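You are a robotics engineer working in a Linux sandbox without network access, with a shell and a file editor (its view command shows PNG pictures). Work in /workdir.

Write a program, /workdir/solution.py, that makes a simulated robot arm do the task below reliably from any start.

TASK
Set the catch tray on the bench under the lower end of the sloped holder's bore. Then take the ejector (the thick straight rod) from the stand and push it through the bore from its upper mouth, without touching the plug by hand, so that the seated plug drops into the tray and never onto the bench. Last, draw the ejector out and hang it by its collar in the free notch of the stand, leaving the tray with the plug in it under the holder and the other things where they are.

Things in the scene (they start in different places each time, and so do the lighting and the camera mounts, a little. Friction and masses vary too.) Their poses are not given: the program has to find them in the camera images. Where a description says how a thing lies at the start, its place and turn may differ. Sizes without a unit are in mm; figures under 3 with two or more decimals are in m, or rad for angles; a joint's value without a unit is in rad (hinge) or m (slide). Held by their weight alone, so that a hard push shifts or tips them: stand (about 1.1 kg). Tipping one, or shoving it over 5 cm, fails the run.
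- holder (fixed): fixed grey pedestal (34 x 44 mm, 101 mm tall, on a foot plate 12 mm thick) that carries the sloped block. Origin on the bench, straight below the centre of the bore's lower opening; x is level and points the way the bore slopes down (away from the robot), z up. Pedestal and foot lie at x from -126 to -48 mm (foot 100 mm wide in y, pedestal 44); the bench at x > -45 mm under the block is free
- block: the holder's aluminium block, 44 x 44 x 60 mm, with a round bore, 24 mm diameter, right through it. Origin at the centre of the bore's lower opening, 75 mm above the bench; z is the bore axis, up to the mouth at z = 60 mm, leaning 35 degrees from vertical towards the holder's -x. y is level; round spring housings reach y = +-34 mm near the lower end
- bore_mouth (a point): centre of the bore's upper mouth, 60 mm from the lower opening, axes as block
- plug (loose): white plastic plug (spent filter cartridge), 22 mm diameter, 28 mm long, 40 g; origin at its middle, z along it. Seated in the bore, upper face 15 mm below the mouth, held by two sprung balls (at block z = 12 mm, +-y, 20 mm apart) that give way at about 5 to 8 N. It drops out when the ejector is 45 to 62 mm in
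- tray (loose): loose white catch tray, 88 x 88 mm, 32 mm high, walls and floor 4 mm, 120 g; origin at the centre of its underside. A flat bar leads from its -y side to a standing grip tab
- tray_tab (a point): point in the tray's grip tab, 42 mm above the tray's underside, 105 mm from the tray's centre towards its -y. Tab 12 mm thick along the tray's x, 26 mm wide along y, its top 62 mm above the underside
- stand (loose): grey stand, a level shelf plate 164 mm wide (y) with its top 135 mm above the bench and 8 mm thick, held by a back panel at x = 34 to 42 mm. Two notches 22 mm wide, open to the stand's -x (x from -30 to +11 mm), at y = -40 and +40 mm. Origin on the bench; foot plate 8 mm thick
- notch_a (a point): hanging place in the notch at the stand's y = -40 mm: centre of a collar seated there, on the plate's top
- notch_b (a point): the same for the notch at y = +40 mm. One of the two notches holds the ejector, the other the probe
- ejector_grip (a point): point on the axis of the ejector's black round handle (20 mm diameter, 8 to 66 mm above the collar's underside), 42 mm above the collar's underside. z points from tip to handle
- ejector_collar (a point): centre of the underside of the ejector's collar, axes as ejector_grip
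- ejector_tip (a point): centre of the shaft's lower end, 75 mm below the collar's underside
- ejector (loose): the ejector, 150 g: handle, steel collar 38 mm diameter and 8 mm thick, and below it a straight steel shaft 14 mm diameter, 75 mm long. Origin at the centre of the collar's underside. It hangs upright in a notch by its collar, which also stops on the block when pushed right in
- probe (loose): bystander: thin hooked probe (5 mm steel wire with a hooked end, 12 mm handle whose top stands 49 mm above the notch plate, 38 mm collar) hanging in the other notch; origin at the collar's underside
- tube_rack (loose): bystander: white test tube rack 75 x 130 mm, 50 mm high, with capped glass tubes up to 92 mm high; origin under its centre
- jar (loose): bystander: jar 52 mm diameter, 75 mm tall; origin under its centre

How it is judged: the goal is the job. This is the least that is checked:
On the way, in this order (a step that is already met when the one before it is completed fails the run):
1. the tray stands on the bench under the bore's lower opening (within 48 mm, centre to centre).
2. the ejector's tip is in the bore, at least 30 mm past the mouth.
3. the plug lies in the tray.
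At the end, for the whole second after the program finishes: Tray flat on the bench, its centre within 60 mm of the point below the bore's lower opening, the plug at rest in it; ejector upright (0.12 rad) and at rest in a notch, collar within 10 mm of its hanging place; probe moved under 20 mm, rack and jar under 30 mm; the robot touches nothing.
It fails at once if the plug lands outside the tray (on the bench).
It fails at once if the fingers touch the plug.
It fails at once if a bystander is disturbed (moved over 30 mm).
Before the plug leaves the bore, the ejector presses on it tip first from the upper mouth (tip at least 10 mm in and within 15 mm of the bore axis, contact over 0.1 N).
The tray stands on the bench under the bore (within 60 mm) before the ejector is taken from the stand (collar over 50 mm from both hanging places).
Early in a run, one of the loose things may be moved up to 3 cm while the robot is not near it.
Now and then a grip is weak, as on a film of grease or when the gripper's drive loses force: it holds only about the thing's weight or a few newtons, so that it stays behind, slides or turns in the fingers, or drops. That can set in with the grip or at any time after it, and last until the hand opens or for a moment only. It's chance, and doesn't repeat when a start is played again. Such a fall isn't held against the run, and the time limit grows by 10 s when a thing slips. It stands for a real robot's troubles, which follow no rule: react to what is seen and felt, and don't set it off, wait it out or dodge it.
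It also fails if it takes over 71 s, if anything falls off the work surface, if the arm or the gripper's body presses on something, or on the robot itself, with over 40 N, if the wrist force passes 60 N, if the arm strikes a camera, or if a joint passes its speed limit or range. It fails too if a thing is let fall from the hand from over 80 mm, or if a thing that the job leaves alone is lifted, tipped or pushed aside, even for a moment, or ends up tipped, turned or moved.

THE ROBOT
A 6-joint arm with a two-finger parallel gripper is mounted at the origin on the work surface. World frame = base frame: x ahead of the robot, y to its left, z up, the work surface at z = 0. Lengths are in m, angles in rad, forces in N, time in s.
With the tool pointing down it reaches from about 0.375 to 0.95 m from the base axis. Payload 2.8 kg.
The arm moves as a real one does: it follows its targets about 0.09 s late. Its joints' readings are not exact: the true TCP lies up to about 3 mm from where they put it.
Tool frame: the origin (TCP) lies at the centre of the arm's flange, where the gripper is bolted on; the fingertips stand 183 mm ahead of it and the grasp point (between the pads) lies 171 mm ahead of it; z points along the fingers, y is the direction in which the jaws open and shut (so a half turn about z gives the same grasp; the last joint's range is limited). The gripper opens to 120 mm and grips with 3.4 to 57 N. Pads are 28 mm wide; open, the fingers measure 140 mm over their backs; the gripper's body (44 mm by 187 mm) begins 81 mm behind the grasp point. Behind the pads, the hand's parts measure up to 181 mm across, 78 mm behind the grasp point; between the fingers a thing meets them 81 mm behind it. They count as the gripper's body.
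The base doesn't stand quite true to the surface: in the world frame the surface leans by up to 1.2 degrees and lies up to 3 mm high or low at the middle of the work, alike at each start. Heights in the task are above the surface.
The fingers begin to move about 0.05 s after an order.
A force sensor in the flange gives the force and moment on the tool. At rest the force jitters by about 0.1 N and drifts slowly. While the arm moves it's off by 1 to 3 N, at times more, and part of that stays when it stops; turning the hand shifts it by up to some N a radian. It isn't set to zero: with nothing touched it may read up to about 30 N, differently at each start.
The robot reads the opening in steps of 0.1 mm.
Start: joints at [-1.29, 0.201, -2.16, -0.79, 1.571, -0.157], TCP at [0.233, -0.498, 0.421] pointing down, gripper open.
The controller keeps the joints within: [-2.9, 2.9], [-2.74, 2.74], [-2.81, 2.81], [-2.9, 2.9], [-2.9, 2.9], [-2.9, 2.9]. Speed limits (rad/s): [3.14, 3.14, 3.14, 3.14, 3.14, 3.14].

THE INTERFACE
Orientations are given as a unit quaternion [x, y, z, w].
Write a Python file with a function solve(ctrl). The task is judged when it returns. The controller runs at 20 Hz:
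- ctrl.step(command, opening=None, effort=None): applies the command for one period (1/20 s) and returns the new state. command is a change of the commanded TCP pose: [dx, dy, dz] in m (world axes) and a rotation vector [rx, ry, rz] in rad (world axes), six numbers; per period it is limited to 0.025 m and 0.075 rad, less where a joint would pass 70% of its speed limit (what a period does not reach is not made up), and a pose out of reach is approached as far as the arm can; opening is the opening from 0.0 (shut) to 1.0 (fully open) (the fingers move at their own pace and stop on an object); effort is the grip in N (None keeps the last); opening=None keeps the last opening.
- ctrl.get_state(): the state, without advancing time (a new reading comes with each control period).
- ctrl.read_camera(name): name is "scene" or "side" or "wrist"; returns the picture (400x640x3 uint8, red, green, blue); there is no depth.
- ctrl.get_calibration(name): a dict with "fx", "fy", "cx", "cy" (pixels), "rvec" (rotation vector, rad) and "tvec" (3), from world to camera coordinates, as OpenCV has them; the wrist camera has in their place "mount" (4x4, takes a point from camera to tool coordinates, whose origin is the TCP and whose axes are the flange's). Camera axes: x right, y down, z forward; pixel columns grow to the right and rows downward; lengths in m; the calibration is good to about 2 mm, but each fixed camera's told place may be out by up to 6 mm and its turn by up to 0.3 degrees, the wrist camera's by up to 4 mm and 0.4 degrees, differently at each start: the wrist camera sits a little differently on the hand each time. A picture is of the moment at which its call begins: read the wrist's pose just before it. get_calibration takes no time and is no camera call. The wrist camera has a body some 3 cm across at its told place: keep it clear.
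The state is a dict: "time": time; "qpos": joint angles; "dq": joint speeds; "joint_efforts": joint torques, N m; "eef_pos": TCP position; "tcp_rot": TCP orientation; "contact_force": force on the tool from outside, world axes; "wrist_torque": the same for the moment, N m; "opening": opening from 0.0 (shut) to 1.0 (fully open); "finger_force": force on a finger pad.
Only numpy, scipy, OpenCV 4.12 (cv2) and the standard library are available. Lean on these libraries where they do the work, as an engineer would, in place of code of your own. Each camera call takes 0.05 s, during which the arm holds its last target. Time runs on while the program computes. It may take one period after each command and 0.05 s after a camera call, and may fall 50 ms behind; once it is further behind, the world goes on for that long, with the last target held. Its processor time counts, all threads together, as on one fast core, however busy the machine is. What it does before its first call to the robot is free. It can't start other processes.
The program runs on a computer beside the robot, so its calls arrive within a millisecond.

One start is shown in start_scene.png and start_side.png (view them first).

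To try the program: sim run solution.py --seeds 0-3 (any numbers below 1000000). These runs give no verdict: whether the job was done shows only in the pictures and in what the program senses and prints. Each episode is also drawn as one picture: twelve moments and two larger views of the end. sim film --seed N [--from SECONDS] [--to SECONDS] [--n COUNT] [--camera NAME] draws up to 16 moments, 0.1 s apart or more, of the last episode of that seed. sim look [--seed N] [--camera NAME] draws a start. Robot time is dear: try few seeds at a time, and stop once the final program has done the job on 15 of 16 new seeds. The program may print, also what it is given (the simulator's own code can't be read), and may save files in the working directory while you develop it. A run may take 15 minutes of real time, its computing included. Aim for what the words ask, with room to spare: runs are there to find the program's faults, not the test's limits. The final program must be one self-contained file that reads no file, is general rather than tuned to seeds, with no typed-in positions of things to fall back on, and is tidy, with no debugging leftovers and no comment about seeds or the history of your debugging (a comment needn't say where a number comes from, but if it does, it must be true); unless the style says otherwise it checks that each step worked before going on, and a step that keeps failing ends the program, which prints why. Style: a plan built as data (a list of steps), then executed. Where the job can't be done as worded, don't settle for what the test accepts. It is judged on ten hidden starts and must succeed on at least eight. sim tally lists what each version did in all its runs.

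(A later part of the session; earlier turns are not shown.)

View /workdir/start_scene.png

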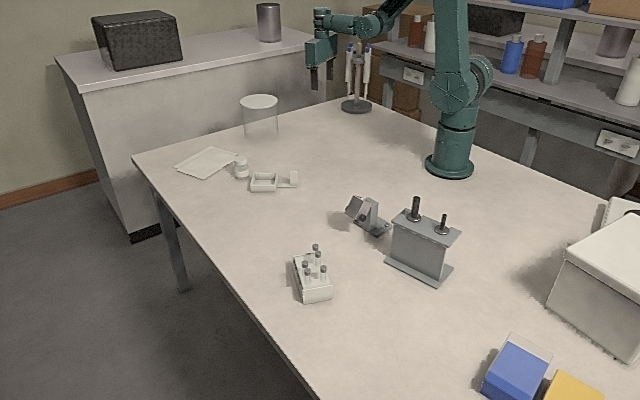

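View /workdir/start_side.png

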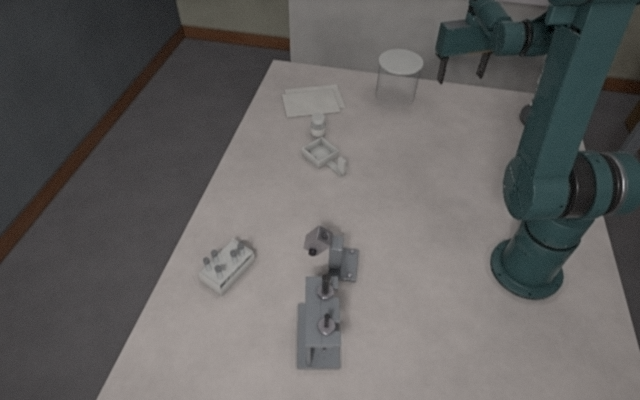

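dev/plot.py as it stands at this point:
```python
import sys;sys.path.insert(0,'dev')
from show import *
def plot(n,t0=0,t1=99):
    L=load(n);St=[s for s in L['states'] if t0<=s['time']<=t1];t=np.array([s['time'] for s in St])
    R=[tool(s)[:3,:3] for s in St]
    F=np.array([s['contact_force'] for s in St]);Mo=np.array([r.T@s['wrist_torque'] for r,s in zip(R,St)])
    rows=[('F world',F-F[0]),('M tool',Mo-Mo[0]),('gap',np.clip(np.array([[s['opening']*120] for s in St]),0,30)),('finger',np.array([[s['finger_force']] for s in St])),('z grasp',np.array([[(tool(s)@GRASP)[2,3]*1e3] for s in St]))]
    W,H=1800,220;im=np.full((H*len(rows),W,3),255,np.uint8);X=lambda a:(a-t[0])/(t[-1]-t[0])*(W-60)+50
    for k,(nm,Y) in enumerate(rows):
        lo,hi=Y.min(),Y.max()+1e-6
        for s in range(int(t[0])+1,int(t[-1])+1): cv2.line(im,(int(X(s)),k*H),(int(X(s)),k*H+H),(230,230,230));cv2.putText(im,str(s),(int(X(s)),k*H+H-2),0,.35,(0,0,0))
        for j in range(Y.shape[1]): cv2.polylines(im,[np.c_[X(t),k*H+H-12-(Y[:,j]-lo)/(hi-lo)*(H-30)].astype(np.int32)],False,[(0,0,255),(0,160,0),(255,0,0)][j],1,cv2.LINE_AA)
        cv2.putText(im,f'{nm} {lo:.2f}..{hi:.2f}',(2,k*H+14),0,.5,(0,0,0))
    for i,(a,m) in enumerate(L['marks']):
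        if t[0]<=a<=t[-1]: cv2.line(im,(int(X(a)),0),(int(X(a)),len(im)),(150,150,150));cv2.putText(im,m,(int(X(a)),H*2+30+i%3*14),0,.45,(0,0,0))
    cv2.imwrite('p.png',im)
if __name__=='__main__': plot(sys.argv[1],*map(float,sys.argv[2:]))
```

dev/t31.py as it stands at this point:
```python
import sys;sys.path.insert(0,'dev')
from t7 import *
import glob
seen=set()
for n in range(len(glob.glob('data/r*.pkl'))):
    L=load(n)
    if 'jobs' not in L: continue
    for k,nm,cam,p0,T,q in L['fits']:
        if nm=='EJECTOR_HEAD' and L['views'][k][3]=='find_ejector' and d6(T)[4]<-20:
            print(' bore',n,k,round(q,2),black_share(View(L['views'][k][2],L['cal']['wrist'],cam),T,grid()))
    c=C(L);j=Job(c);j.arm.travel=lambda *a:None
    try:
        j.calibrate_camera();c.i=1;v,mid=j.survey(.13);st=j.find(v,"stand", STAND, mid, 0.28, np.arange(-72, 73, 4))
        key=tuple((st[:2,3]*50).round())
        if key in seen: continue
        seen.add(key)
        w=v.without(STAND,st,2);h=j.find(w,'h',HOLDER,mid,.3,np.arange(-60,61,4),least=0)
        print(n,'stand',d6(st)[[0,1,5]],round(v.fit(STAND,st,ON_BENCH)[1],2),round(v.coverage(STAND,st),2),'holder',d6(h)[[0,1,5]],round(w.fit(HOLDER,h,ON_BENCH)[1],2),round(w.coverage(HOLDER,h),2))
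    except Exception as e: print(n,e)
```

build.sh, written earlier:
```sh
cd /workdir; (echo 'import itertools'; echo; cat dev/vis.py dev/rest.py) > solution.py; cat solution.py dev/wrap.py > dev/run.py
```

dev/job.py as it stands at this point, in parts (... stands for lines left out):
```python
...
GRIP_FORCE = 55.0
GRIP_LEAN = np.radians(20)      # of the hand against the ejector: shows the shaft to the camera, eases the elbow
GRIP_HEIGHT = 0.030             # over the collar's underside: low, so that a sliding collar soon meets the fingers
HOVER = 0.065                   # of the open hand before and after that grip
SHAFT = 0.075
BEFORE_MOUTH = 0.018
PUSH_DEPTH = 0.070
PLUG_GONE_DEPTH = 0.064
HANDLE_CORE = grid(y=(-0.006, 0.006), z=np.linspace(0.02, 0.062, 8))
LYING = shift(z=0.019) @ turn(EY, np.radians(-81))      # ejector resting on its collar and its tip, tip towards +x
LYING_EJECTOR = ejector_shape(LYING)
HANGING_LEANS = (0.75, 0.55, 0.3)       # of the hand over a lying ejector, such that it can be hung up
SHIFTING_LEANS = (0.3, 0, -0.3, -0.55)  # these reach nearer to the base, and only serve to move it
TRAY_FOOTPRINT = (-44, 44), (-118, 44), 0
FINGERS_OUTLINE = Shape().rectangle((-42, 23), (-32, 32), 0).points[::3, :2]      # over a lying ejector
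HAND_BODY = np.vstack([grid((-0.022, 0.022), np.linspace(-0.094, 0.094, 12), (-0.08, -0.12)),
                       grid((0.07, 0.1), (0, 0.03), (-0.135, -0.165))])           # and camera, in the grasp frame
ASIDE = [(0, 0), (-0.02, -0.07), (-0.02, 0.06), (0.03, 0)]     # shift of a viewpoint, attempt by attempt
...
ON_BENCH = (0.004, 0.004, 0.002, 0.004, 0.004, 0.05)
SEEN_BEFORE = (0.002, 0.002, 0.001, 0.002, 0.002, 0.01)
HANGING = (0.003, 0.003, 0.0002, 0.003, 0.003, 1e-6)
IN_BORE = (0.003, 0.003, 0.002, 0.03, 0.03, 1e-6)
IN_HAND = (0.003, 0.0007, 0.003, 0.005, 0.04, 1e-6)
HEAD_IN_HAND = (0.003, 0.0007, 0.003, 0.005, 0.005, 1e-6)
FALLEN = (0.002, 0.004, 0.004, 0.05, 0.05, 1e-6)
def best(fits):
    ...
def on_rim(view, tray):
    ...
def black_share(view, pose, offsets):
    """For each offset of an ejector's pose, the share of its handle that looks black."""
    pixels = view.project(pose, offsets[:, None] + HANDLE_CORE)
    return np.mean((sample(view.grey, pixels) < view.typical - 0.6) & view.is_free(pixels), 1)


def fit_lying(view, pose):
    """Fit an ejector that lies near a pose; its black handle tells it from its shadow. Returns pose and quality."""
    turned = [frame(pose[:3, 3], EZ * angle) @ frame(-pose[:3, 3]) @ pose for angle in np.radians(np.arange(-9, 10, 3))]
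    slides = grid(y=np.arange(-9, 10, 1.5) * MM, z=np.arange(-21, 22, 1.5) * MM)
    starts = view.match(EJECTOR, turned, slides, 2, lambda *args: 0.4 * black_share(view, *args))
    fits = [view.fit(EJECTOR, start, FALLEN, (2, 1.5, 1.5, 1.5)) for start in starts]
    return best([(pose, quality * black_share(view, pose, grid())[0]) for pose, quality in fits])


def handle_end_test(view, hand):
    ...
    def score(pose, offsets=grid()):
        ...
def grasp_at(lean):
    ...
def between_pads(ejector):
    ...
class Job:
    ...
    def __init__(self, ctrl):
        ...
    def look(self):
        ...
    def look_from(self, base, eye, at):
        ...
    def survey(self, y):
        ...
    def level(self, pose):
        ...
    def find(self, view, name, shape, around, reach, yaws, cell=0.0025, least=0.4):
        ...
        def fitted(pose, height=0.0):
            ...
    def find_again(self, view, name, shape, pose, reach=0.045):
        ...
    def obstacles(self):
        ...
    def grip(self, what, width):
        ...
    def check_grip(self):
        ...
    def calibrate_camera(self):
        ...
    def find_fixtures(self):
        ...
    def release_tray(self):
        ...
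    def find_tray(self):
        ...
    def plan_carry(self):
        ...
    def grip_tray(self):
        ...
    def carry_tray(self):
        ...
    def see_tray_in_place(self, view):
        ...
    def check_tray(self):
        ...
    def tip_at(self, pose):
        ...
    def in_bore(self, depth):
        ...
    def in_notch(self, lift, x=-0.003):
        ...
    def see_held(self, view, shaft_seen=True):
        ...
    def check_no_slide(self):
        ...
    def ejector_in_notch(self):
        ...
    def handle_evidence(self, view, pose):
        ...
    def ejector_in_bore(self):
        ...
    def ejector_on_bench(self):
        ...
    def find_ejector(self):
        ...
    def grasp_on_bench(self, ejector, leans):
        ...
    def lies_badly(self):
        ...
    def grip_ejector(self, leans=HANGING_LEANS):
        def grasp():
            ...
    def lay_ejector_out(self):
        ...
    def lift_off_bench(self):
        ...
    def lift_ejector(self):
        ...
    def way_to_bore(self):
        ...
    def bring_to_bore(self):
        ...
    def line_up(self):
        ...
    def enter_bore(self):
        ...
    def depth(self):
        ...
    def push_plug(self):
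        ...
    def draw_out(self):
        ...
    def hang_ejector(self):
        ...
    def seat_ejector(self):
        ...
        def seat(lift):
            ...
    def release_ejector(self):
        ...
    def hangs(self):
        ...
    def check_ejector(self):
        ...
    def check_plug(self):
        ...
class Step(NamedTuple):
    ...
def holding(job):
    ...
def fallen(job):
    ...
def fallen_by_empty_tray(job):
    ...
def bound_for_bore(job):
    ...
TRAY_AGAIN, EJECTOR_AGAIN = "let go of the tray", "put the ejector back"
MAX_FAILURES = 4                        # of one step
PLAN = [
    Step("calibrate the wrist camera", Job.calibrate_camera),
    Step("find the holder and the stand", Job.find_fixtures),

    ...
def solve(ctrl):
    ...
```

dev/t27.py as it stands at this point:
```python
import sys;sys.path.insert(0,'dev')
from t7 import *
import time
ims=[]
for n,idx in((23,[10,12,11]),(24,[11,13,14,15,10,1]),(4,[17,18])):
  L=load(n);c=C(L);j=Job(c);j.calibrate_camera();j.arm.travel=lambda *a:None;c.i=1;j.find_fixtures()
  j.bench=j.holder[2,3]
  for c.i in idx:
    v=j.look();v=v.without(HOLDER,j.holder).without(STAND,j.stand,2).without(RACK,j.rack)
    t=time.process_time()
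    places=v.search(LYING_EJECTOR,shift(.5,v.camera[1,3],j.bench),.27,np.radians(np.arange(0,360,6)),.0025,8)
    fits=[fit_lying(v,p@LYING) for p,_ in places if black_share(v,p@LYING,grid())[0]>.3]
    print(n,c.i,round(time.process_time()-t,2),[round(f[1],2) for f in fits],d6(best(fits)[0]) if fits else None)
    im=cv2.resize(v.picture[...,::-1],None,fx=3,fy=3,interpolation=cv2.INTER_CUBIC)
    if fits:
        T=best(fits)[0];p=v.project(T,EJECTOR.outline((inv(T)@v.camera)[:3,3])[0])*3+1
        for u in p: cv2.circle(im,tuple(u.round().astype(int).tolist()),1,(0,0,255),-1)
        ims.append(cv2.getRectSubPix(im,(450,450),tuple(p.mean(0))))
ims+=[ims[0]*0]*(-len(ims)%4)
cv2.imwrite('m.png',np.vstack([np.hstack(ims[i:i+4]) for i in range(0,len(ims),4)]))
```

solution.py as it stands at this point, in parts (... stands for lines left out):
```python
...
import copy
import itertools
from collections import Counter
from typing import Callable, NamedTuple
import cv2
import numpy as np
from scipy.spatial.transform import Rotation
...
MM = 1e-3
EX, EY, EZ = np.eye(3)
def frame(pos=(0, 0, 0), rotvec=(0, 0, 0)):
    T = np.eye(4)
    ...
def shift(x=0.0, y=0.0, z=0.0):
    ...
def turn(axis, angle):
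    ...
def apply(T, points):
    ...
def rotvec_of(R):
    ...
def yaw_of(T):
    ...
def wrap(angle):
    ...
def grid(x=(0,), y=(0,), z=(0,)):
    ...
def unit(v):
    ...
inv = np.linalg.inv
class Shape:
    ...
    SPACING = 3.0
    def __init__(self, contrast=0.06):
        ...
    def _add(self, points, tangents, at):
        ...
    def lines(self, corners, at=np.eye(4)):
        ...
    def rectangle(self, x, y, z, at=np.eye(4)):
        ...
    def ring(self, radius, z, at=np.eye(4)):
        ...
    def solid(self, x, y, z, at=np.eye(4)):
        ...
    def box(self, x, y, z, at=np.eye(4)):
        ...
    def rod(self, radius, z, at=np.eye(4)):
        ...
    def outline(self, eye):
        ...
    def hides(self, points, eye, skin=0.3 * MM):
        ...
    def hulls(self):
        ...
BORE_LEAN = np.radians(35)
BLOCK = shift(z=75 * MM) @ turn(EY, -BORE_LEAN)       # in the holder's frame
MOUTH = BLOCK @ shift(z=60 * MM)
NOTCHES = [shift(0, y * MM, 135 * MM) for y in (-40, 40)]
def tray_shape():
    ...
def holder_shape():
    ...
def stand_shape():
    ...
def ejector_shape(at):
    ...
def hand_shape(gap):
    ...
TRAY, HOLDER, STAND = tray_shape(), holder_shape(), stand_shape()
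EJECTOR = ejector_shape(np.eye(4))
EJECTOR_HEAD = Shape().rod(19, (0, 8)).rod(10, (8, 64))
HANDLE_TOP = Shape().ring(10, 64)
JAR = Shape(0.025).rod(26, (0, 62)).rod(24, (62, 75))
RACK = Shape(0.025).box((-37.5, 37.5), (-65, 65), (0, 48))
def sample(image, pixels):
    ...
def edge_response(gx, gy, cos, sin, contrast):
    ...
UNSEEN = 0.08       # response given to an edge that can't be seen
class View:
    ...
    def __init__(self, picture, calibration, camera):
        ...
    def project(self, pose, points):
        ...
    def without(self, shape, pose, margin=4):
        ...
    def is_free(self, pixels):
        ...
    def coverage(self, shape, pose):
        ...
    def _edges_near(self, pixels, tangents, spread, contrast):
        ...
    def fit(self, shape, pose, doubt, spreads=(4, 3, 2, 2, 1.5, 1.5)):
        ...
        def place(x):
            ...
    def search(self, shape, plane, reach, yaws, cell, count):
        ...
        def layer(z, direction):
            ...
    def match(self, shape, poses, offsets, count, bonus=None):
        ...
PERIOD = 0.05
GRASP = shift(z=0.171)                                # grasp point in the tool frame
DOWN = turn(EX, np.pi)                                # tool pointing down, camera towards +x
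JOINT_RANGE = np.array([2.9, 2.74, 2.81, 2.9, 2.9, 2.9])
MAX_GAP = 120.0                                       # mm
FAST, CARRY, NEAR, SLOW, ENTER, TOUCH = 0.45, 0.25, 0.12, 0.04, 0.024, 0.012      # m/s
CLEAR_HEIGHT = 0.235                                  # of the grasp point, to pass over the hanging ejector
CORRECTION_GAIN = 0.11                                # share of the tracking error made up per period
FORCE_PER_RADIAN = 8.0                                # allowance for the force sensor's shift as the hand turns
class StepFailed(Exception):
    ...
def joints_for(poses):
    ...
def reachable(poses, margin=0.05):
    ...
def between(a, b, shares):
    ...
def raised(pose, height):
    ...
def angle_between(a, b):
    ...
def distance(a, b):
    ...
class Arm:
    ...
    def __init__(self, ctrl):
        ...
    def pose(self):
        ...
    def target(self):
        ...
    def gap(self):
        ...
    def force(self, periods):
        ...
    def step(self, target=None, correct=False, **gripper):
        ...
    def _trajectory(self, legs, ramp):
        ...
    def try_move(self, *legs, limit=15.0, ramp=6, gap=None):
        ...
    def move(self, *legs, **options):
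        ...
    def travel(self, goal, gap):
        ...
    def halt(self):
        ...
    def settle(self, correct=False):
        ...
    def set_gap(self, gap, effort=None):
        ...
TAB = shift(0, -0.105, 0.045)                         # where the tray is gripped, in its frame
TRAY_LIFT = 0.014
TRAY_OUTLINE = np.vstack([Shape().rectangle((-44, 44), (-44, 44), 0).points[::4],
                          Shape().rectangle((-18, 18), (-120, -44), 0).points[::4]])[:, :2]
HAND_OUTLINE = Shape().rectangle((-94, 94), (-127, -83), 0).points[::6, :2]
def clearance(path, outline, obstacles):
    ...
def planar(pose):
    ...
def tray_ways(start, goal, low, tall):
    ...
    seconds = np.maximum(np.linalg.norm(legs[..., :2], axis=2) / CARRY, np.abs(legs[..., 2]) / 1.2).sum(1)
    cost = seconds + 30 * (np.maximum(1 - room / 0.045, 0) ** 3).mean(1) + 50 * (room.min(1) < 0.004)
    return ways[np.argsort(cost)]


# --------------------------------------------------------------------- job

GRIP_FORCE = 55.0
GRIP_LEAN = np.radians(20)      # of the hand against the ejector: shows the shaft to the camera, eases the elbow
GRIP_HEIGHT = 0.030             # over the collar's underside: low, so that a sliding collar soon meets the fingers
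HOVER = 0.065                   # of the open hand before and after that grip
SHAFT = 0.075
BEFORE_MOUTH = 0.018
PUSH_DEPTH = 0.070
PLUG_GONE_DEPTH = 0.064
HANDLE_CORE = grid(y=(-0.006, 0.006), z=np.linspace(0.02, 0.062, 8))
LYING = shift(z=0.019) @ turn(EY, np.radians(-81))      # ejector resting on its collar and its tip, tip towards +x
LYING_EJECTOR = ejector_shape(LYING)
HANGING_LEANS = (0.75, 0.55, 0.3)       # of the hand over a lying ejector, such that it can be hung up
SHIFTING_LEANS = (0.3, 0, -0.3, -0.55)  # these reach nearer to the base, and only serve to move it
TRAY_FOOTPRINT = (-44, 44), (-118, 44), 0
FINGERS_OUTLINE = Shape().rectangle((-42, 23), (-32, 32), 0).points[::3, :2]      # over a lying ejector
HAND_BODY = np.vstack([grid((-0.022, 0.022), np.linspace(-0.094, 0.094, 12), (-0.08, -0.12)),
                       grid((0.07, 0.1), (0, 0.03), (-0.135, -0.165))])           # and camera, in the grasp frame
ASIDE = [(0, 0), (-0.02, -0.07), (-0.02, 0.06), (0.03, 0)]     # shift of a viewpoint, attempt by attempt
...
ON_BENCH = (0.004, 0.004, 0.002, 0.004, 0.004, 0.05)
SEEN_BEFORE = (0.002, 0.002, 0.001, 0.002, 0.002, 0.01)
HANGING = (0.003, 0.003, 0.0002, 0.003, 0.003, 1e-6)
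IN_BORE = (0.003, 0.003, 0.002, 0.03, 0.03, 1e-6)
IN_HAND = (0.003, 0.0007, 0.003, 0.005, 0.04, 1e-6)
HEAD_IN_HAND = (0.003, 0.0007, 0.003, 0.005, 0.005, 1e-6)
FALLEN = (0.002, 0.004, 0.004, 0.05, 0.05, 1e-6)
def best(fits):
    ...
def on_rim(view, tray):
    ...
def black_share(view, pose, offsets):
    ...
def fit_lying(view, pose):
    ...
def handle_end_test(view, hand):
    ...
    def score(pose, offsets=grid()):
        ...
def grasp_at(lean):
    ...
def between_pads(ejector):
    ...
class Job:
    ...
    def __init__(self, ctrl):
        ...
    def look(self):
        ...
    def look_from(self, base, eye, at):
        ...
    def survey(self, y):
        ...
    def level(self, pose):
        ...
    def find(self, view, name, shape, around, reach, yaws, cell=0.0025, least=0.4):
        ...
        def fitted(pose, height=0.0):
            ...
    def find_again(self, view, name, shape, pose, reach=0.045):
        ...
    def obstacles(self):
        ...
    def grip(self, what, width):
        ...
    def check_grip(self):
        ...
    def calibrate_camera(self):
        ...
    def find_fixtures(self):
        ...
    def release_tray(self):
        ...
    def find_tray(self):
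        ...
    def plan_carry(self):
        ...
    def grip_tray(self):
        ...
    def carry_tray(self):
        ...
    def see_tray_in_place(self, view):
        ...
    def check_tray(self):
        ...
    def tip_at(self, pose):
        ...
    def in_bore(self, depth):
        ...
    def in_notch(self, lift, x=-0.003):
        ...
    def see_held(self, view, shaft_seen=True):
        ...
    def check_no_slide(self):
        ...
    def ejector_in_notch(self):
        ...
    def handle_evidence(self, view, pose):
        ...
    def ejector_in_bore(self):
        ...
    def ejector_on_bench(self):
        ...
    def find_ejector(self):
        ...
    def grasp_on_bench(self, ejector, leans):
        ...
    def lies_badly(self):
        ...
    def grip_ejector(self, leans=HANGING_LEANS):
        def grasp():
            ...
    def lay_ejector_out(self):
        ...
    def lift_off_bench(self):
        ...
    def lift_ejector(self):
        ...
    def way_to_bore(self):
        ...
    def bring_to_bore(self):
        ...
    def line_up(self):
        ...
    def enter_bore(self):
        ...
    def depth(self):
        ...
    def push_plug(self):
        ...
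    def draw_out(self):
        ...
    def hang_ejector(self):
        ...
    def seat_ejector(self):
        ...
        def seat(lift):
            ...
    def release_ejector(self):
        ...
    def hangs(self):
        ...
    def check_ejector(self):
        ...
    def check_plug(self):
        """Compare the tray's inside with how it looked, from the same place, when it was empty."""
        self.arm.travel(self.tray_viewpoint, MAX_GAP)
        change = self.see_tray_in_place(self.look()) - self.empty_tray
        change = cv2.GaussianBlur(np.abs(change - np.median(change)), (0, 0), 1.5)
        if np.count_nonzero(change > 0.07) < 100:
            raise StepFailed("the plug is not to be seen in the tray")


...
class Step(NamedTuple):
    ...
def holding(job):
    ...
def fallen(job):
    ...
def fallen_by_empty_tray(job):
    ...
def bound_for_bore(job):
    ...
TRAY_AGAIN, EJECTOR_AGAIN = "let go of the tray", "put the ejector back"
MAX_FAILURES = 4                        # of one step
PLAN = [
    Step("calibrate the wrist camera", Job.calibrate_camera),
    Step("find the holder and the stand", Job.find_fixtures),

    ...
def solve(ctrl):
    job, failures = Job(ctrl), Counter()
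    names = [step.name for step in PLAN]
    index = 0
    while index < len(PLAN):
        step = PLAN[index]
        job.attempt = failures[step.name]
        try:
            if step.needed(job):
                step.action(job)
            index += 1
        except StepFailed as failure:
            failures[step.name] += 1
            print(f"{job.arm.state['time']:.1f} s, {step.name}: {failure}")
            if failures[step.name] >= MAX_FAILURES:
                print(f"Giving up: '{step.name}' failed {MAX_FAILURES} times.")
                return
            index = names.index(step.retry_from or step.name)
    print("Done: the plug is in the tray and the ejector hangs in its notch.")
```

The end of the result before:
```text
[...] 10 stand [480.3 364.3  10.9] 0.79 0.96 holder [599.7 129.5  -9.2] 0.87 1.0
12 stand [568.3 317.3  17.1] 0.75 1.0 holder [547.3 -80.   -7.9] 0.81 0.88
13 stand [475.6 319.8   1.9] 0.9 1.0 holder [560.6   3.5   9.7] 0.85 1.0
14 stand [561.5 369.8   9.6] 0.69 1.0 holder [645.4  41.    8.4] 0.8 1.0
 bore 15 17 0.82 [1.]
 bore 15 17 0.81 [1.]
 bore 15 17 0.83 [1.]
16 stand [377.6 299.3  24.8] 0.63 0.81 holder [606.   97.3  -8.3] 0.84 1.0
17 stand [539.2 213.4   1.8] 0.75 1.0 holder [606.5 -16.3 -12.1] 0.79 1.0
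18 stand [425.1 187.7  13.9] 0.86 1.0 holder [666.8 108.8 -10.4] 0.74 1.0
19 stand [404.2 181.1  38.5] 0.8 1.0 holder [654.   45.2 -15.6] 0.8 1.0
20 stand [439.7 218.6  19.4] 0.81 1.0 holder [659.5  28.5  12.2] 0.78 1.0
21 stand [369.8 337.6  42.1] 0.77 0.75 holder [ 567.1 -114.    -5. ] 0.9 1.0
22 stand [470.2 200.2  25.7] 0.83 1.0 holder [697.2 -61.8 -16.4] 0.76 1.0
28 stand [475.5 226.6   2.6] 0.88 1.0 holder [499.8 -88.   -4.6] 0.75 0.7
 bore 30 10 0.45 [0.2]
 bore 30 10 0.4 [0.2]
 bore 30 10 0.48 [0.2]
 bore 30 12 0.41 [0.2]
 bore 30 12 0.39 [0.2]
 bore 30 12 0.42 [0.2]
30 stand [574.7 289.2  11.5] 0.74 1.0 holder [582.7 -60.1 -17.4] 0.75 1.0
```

```bash
cd /workdir && python3 - <<'E'
s=open('dev/job.py').read()
def rep(a,b):
    global s
    assert s.count(a)==1,(s.count(a),a)
    s=s.replace(a,b)
rep('''        self.arm.travel(self.tray_viewpoint, MAX_GAP)
''','''        if self.arm.state["time"] > TIME_LIMIT - 5:
            print("No time is left to look for the plug in the tray.")
            return
        self.arm.travel(self.tray_viewpoint, MAX_GAP)
''')
rep('GRIP_FORCE = 55.0\n','TIME_LIMIT = 71.0\nGRIP_FORCE = 55.0\n')
rep('print("Done: the plug is in the tray and the ejector hangs in its notch.")','print(f"{job.arm.state[\'time\']:.1f} s: done, the plug is pushed out and the ejector hangs in its notch.")')
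open('dev/job.py','w').write(s)
E
sh dev/build.sh; awk 'length>120{print FILENAME": "FNR": "$0}' solution.py
. dev/inj.sh; inj "('enter_bore',2,8,dict(opening=.3))" 19; inj "('hang_ejector',50,8,dict(opening=.3))" 17
```

```text
seed 19: ran (88.46 s, 4.01 s of it while the program computed)
  peaks (forces smoothed over 0.04 s; joint_speed as a share of its limit): {'wrist_N': 18.12, 'joint_speed': 0.6}
  printed:
    26.3 s, enter the bore: the fingers lost what they held
    26.3 s, line it up with the bore: the fingers lost the ejector
    36.6 s, lay it on a better spot: the fingers lost what they held
    No time is left to look for the plug in the tray.
    86.9 s: done, the plug is pushed out and the ejector hangs in its notch.
    log 31 calibrate_camera@0 find_fixtures@0 find_tray@4 grip_tray@5 carry_tray@8 release_tray@12 check_tray@14 find_ejector@17 grip_ejector@19 lift_ejector@21 bring_to_bore@23 line_up@25 enter_bore@25 line_up@26 release_ejector@26 find_ejector@28 <lambda>@33 lay_ejector_out@36 release_ejector@37 find_ejector@38 <lambda>@44 lay_ejector_out@47 grip_ejector@54 lift_off_bench@57 hang_ejector@60 release_ejector@63 check_ejector@65 grip_ejector@68 lift_ejector@70 bring_to_bore@72 line_up@74 enter_bore@75 push_plug@76 draw_out@78 hang_ejector@79 release_ejector@83 check_ejector@86 check_plug@87
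seed 19 drawn, picture: /workdir/pics/film_38_19.png
1 run
seed 17: ran (44.62 s, 2.52 s of it while the program computed)
  peaks (forces smoothed over 0.04 s; joint_speed as a share of its limit): {'wrist_N': 11.03, 'joint_speed': 0.52}
  printed:
    2.3 s, find the holder and the stand: the holder is not to be seen
    33.1 s, hang it in its notch: the fingers lost what they held
    43.0 s: done, the plug is pushed out and the ejector hangs in its notch.
    log 32 calibrate_camera@0 find_fixtures@0 find_fixtures@3 find_tray@4 grip_tray@6 carry_tray@9 release_tray@12 check_tray@14 find_ejector@17 grip_ejector@18 lift_ejector@21 bring_to_bore@23 line_up@25 enter_bore@25 push_plug@26 draw_out@28 hang_ejector@30 release_ejector@33 find_ejector@34 grip_ejector@36 release_ejector@38 check_ejector@41 check_plug@42
seed 17 drawn, picture: /workdir/pics/film_39_17.png
1 run
```

```bash
cd /workdir && python3 dev/show.py 31 10 11 12 13 14 15 16 17 18 19 20 21 | grep -E "^(1[0-9]|20) " | cut -c1-110; python3 dev/plot.py 31 33 57
```

View /workdir/m.png

View /workdir/p.png

```text
10 28.2 find_ejector EJECTOR_HEAD [525.4 -43.2 134.9  -1.5 -71.2 -14. ] 0.54 moved [ 1.8  1.2 -0.1]
10 28.2 find_ejector EJECTOR_HEAD [524.2 -42.4 134.3  -0.2 -66.1 -14.4] 0.45 moved [1.4 1.8 0.5]
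10 28.2 find_ejector EJECTOR_HEAD [523.2 -43.7 137.6  -1.5 -60.8 -14.5] 0.45 moved [ 0.1  0.5 -1.3]
11 29.6 find_ejector EJECTOR [406.1  -6.   19.9   1.5 -82.9  -9.2] 0.56 moved [ 0.9 -1.1  0.1] inhand [ -91.6 
11 29.6 find_ejector EJECTOR [403.4 -14.6  19.1   5.  -83.1 -21.7] 0.78 moved [ 0.3  0.7 -0.5] inhand [ -94.4 
11 29.6 find_ejector EJECTOR [407.7   1.9  19.7  -1.4 -82.3 -14.9] 0.59 moved [ 1.1  0.1 -0.3] inhand [ -90.1 
11 29.6 find_ejector EJECTOR [408.    1.9  19.8  -4.5 -82.7 -11.5] 0.6 moved [ 0.7 -1.2 -0.3] inhand [ -89.9 -
12 30.9 find_ejector EJECTOR [405.  -14.   18.7  -0.2 -85.7 -14.9] 0.83 moved [ 0.6  1.3 -0.9] inhand [ -96.5 
12 30.9 find_ejector EJECTOR [403.7 -16.7  18.6  -1.1 -83.5 -17.8] 0.68 moved [-0.2  0.2 -1. ] inhand [ -97.8 
13 32.4 find_ejector EJECTOR [405.1  -8.5  20.    3.7 -86.8 -19.7] 0.86 moved [0.1 0.1 0.4] inhand [ -94.6 -29
13 32.4 find_ejector EJECTOR [403.8 -10.4  19.5   2.6 -85.6 -21.9] 0.7 moved [ 1.5  0.5 -0.4] inhand [ -96.  -
13 32.4 find_ejector EJECTOR [405.5  -3.3  22.4   1.4 -83.  -12.2] 0.6 moved [-0.6 -0.8 -0.2] inhand [ -93.6 -
13 32.4 find_ejector EJECTOR [405.7  -1.   22.8   1.2 -81.8  -9.1] 0.55 moved [ 0.7  0.8 -0.1] inhand [ -93.2 
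13 32.4 find_ejector EJECTOR [336.5   5.   20.3  -1.3 -83.7 168.2] 0.47 moved [ 1.   1.6 -0.5] inhand [-159.9 
13 32.4 find_ejector EJECTOR [336.6   5.   21.5  -1.4 -85.5 174.5] 0.39 moved [-0.9 -1.8  0.5] inhand [-159.5 
14 34.7 <lambda> EJECTOR [404.7 -13.   20.6   5.8 -88.3 -19.6] 0.49 moved [ 0.6 -0.1  0.6] inhand [ 36.6  -4.1
14 34.7 <lambda> EJECTOR [403.8 -17.4  21.1   6.3 -88.3 -25.7] 0.42 moved [0.2 0.1 1.2] inhand [ 36.9  -8.6 -6
15 40.1 find_ejector EJECTOR [408.7 -11.4  19.9   1.6 -84.3 -18.4] 0.77 moved [ 0.1 -0.7  0. ] inhand [ -93.  
15 40.1 find_ejector EJECTOR [409.1  -9.9  19.7   1.4 -84.1 -15.3] 0.74 moved [-0.1 -0.6 -0.1] inhand [ -92.7 
16 41.5 find_ejector EJECTOR [407.7 -18.2  18.9  -3.4 -83.8 -14.4] 0.64 moved [-0.2 -0.8 -0.9] inhand [ -93.2 
16 41.5 find_ejector EJECTOR [409.4 -13.8  19.3   0.6 -86.3 -12.3] 0.73 moved [ 1.   0.7 -0.5] inhand [ -91.4 
17 43.1 find_ejector EJECTOR [409.1  -8.3  19.9   2.7 -85.6 -15.9] 0.72 moved [ 0.6 -1.1  0.1] inhand [ -89.8 
17 43.1 find_ejector EJECTOR [408.8  -9.9  19.9   5.4 -86.5 -20.4] 0.87 moved [0.2 0.5 0.3] inhand [ -90.  -29
17 43.1 find_ejector EJECTOR [408.5 -11.4  16.9   4.8 -86.2 -19.9] 0.87 moved [1.8 0.3 0.4] inhand [ -91.2 -29
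17 43.1 find_ejector EJECTOR [408.8  -9.6  17.    2.4 -85.2 -15.7] 0.75 moved [ 0.9 -1.8  0.5] inhand [ -90.9 
17 43.1 find_ejector EJECTOR [339.8   1.   19.3  -1.9 -84.  171.4] 0.47 moved [ 0.5  1.8 -0.5] inhand [-156.  
17 43.1 find_ejector EJECTOR [341.9  10.7  19.6  -0.6 -83.5 168.1] 0.48 moved [ 0.4 -0.2 -0.2] inhand [-153.8 
17 43.1 find_ejector EJECTOR [409.4  -3.5  21.8   1.9 -83.6 -12.3] 0.6 moved [ 0.4 -0.3 -0.4] inhand [ -88.9 -
17 43.1 find_ejector EJECTOR [409.9   0.3  22.1   1.  -83.   -9.1] 0.66 moved [ 0.2  1.3 -0.1] inhand [ -88.4 
18 45.6 <lambda> EJECTOR [409.2 -14.5  20.8   6.8 -87.5 -19.5] 0.5 moved [-0.1  0.2  1. ] inhand [ 37.6  -4.1 
18 45.6 <lambda> EJECTOR [408.3 -15.   19.   10.4 -87.9 -24.6] 0.66 moved [-0.8 -0.3 -0.7] inhand [ 36.9  -4.8
19 54.6 grip_ejector EJECTOR [454.  125.6  18.6   3.5 -83.5 -17.3] 0.73 moved [-0.7  0.2 -0.2] inhand [ 22.2  
19 54.6 grip_ejector EJECTOR [453.8 125.6  18.5   1.1 -82.5 -15. ] 0.74 moved [-0.9  0.  -0.4] inhand [ 21.9  
20 60.7 hang_ejector EJECTOR [531.2 243.6 224.7  -0.2  -0.5  11.6] 0.73 moved [-0.7 -0.6  0.4] inhand [ 30.   
20 60.7 hang_ejector EJECTOR [533.1 243.9 226.3   0.2   4.4  11.6] 0.75 moved [ 2.2 -0.1 -0.1] inhand [ 29.3  
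20 60.7 hang_ejector EJECTOR [531.7 243.7 225.1  -0.1   1.   11.6] 0.78 moved [ 1.2 -0.2  0.1] inhand [ 29.8  
20 60.7 hang_ejector EJECTOR [532.4 243.7 225.1  -0.1   0.6  11.6] 0.77 moved [ 0.3 -0.5  0.1] inhand [ 30.2  
20 60.7 hang_ejector STAND [577.  293.   -2.6  -0.   -0.4  11.6] 0.0 moved [0. 0. 0.]
```

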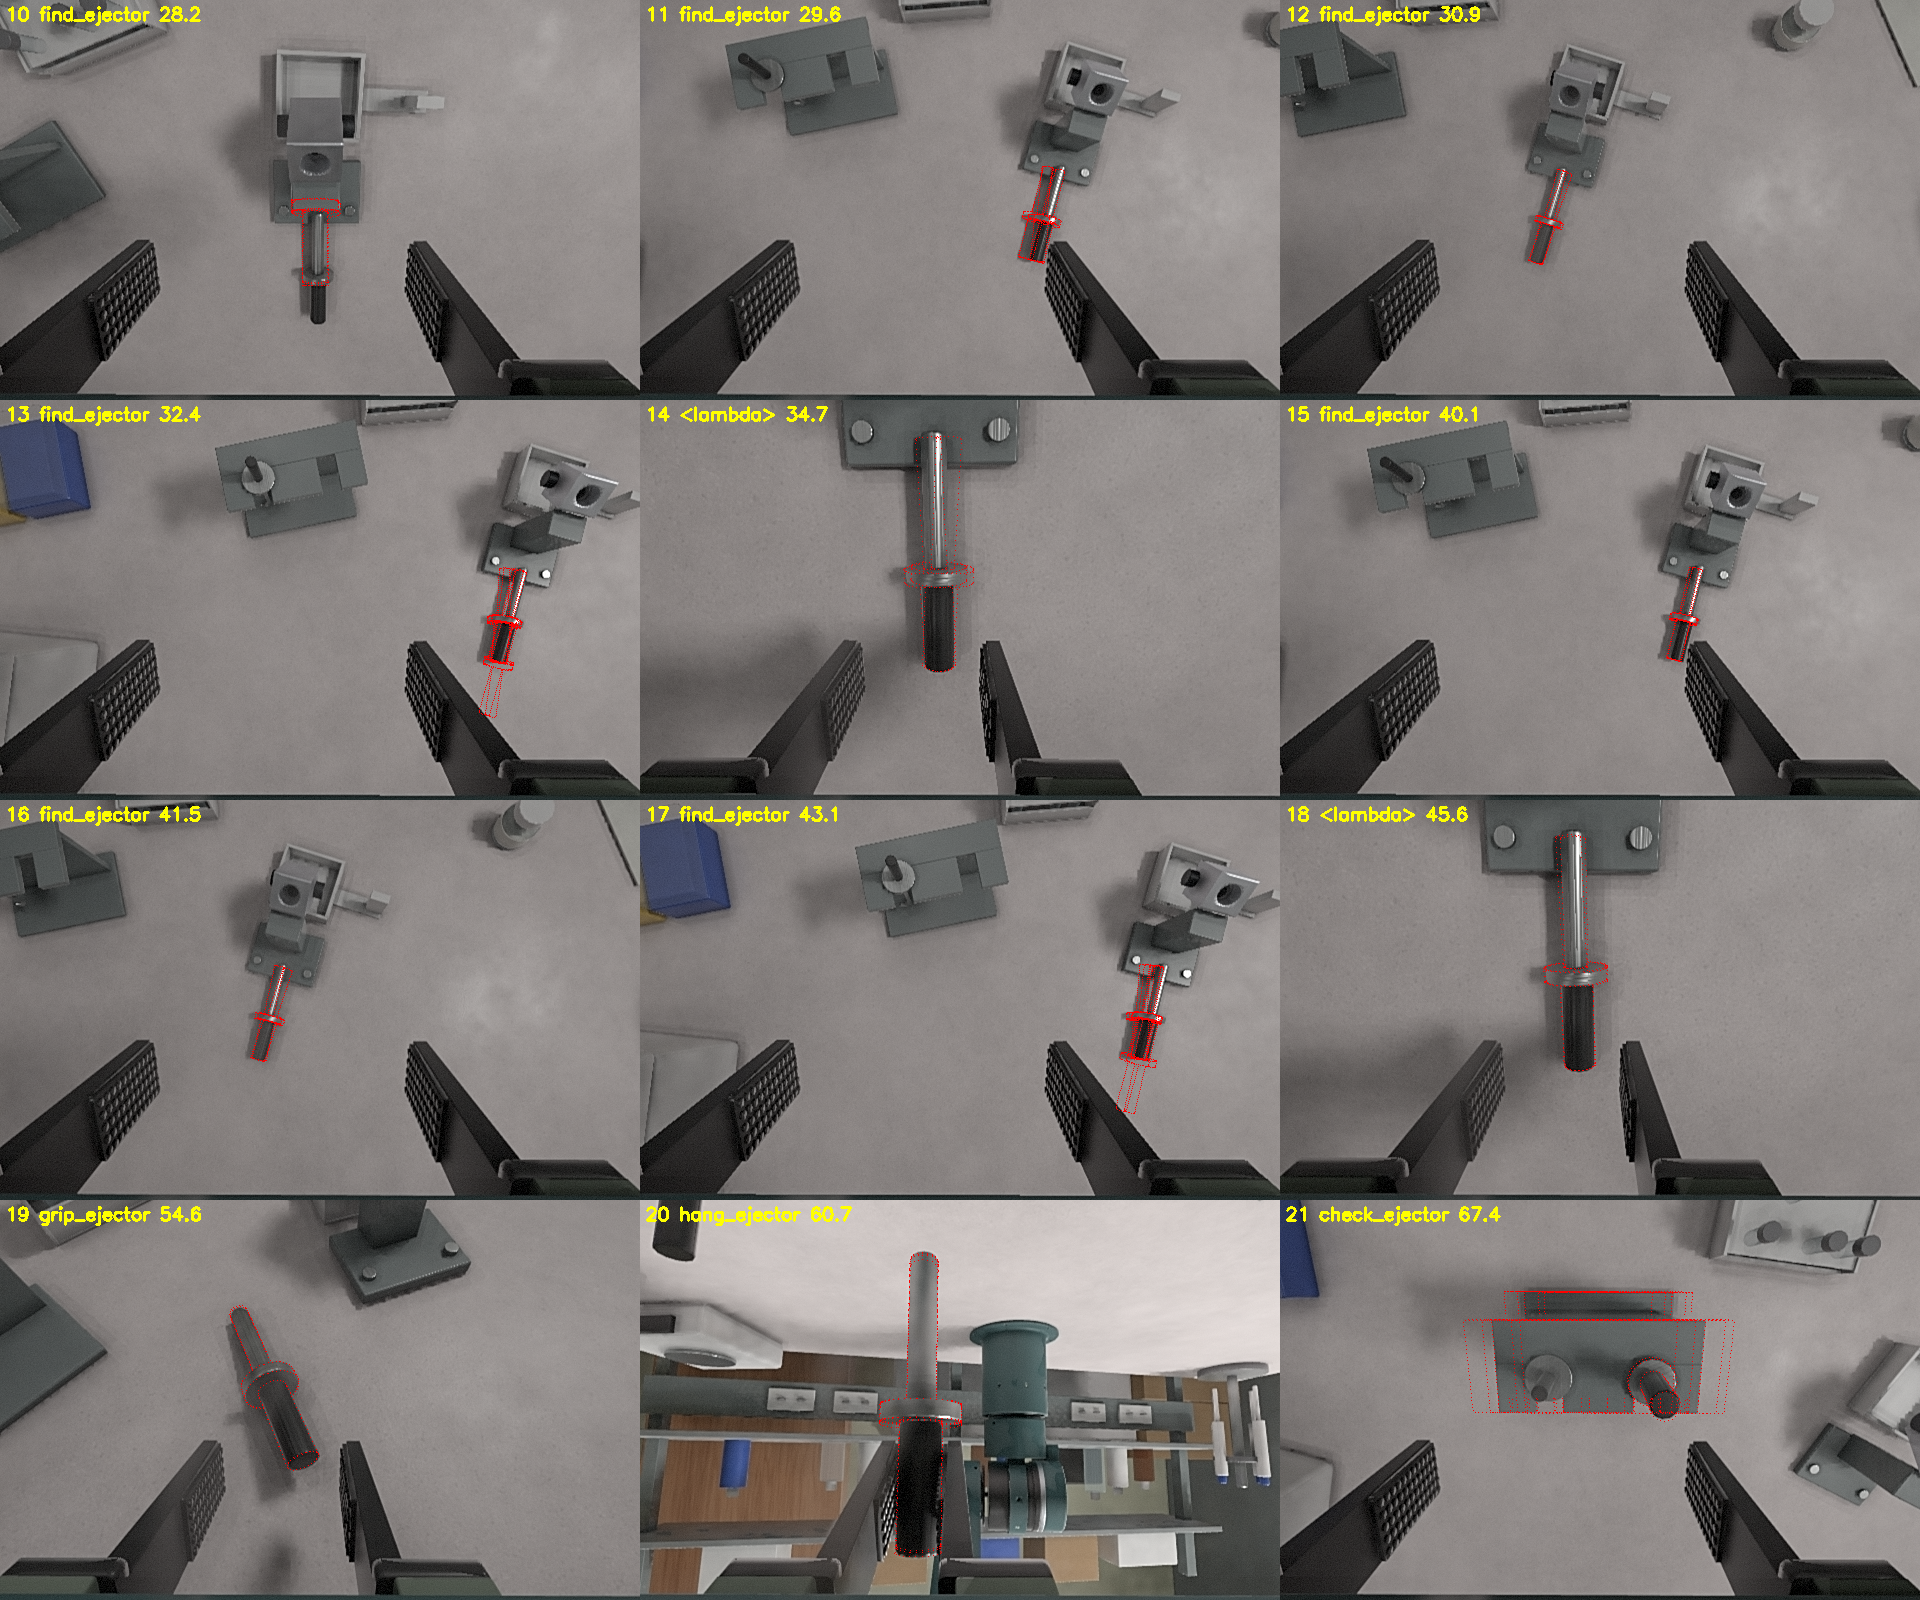

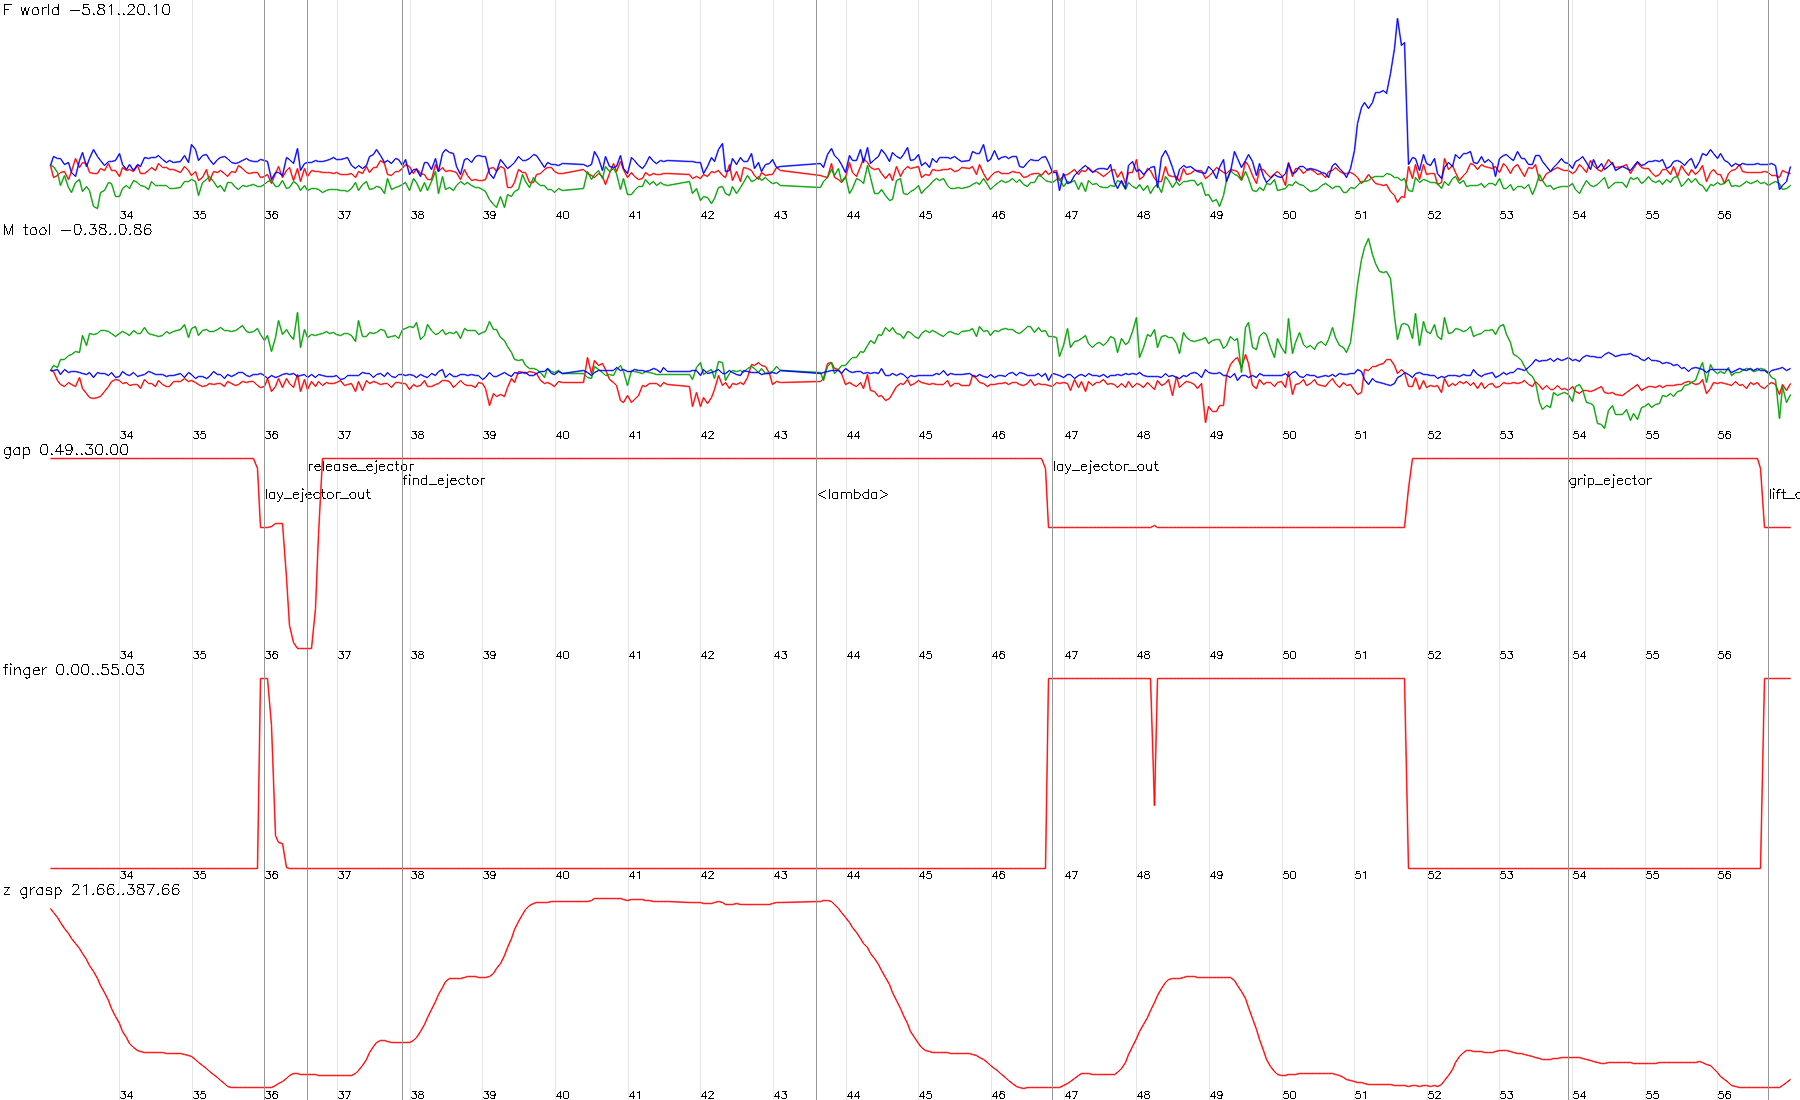

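```bash
cd /workdir && sed -i 's/< view.typical - 0.6)/< view.typical - 0.45)/' dev/job.py && sed -i 's/quality \* black_share(view, pose, grid())\[0\])/quality * min(black_share(view, pose, grid())[0] + 0.15, 1))/' dev/job.py && sh dev/build.sh && sed -i 's/for n,idx in((23.*/for n,idx in((23,[10,1,2]),(24,[11,14,10,1,2]),(4,[17,18,1]),(31,[11,12,13,14,15,16,18,19,1,2]),(26,[12,13]),(28,[9,2,3]),(30,[12,13])):/; s/round(f\[1\],2)/round(float(f[1]),2)/' dev/t27.py && python3 dev/t27.py; python3 dev/t31.py | grep bore
```

```text
23 10 0.51 [0.82, 0.71, 0.82, 0.8, 0.41] [403.1  97.7  18.6  -1.6 -82.2  21.1]
23 1 0.29 [] None
23 2 0.26 [] None
24 11 0.5 [0.8, 0.73, 0.46, 0.59] [355.   74.8  13.6   2.4 -84.4 -21.6]
24 14 0.25 [0.9, 0.91] [354.   75.8  16.9   1.7 -79.4 -20.9]
24 10 0.24 [0.17, 0.21, 0.15] [753.4 -50.1  12.    0.9 -85.3  71.7]
24 1 0.16 [] None
24 2 0.23 [0.23, 0.24] [ 446.8 -163.    12.5   -3.4  -82.8   72.4]
4 17 0.45 [0.91, 0.5, 0.75, 0.46, 0.88] [459.  334.5  20.6   3.3 -87.8   4. ]
4 18 0.22 [0.72, 0.62, 0.3] [460.1 336.3  15.6   2.2 -86.4   5. ]
4 1 0.14 [] None
31 11 0.45 [0.77, 0.34, 0.37, 0.57] [405.2  -8.3  19.3  -0.7 -83.7 -14.9]
31 12 0.25 [0.83, 0.51, 0.74] [405.  -14.1  19.   -0.2 -85.7 -14.9]
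31 13 0.41 [0.76, 0.62, 0.78, 0.59, 0.54] [405.6  -8.2  17.8   5.1 -87.1 -23.6]
31 14 0.2 [0.58, 0.37] [405.2 -13.7  18.4  -0.  -82.9 -15. ]
31 15 0.26 [0.68, 0.69, 0.26, 0.4] [409.9  -7.8  19.6  -2.9 -85.1 -14.1]
31 16 0.23 [0.82, 0.81, 0.47] [409.  -15.6  19.4   1.3 -86.2 -15.5]
31 18 0.2 [0.68, 0.39] [407.7 -14.8  17.6  -3.6 -86.9 -10.3]
31 19 0.31 [0.79, 0.41, 0.8, 0.38, 0.26, 0.29] [453.6 125.6  18.4  -2.1 -81.9 -11.9]
31 1 0.16 [] None
31 2 0.15 [] None
26 12 0.26 [0.87, 0.86, 0.09, 0.73] [384.4 152.5  14.2  -2.2 -81.4 -32.9]
26 13 0.25 [0.72, 0.74, 0.46, 0.69] [388.7 151.5  11.4  -2.1 -82.5 -32.8]
 bore 15 17 0.82 [1.]
 bore 15 17 0.81 [1.]
 bore 15 17 0.83 [1.]
 bore 30 10 0.45 [0.7]
 bore 30 10 0.4 [0.7]
 bore 30 10 0.48 [0.7]
 bore 30 12 0.41 [0.7]
 bore 30 12 0.39 [0.7]
 bore 30 12 0.42 [0.7]
 bore 31 10 0.54 [0.5]
 bore 31 10 0.45 [0.5]
 bore 31 10 0.45 [0.5]
Traceback (most recent call last):
  File "/workdir/dev/t27.py", line 6, in <module>
    L=load(n);c=C(L);j=Job(c);j.calibrate_camera();j.arm.travel=lambda *a:None;c.i=1;j.find_fixtures()
                                                                                     ~~~~~~~~~~~~~~~^^
  File "/workdir/solution.py", line 796, in find_fixtures
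    self.holder = self.find(view, "holder", HOLDER, middle, 0.3, np.arange(-60, 61, 4), least=0.63)
                  ~~~~~~~~~^^^^^^^^^^^^^^^^^^^^^^^^^^^^^^^^^^^^^^^^^^^^^^^^^^^^^^^^^^^^^^^^^^^^^^^^
  File "/workdir/solution.py", line 752, in find
    raise StepFailed(f"the {name} is not to be seen")
solution.StepFailed: the holder is not to be seen
```

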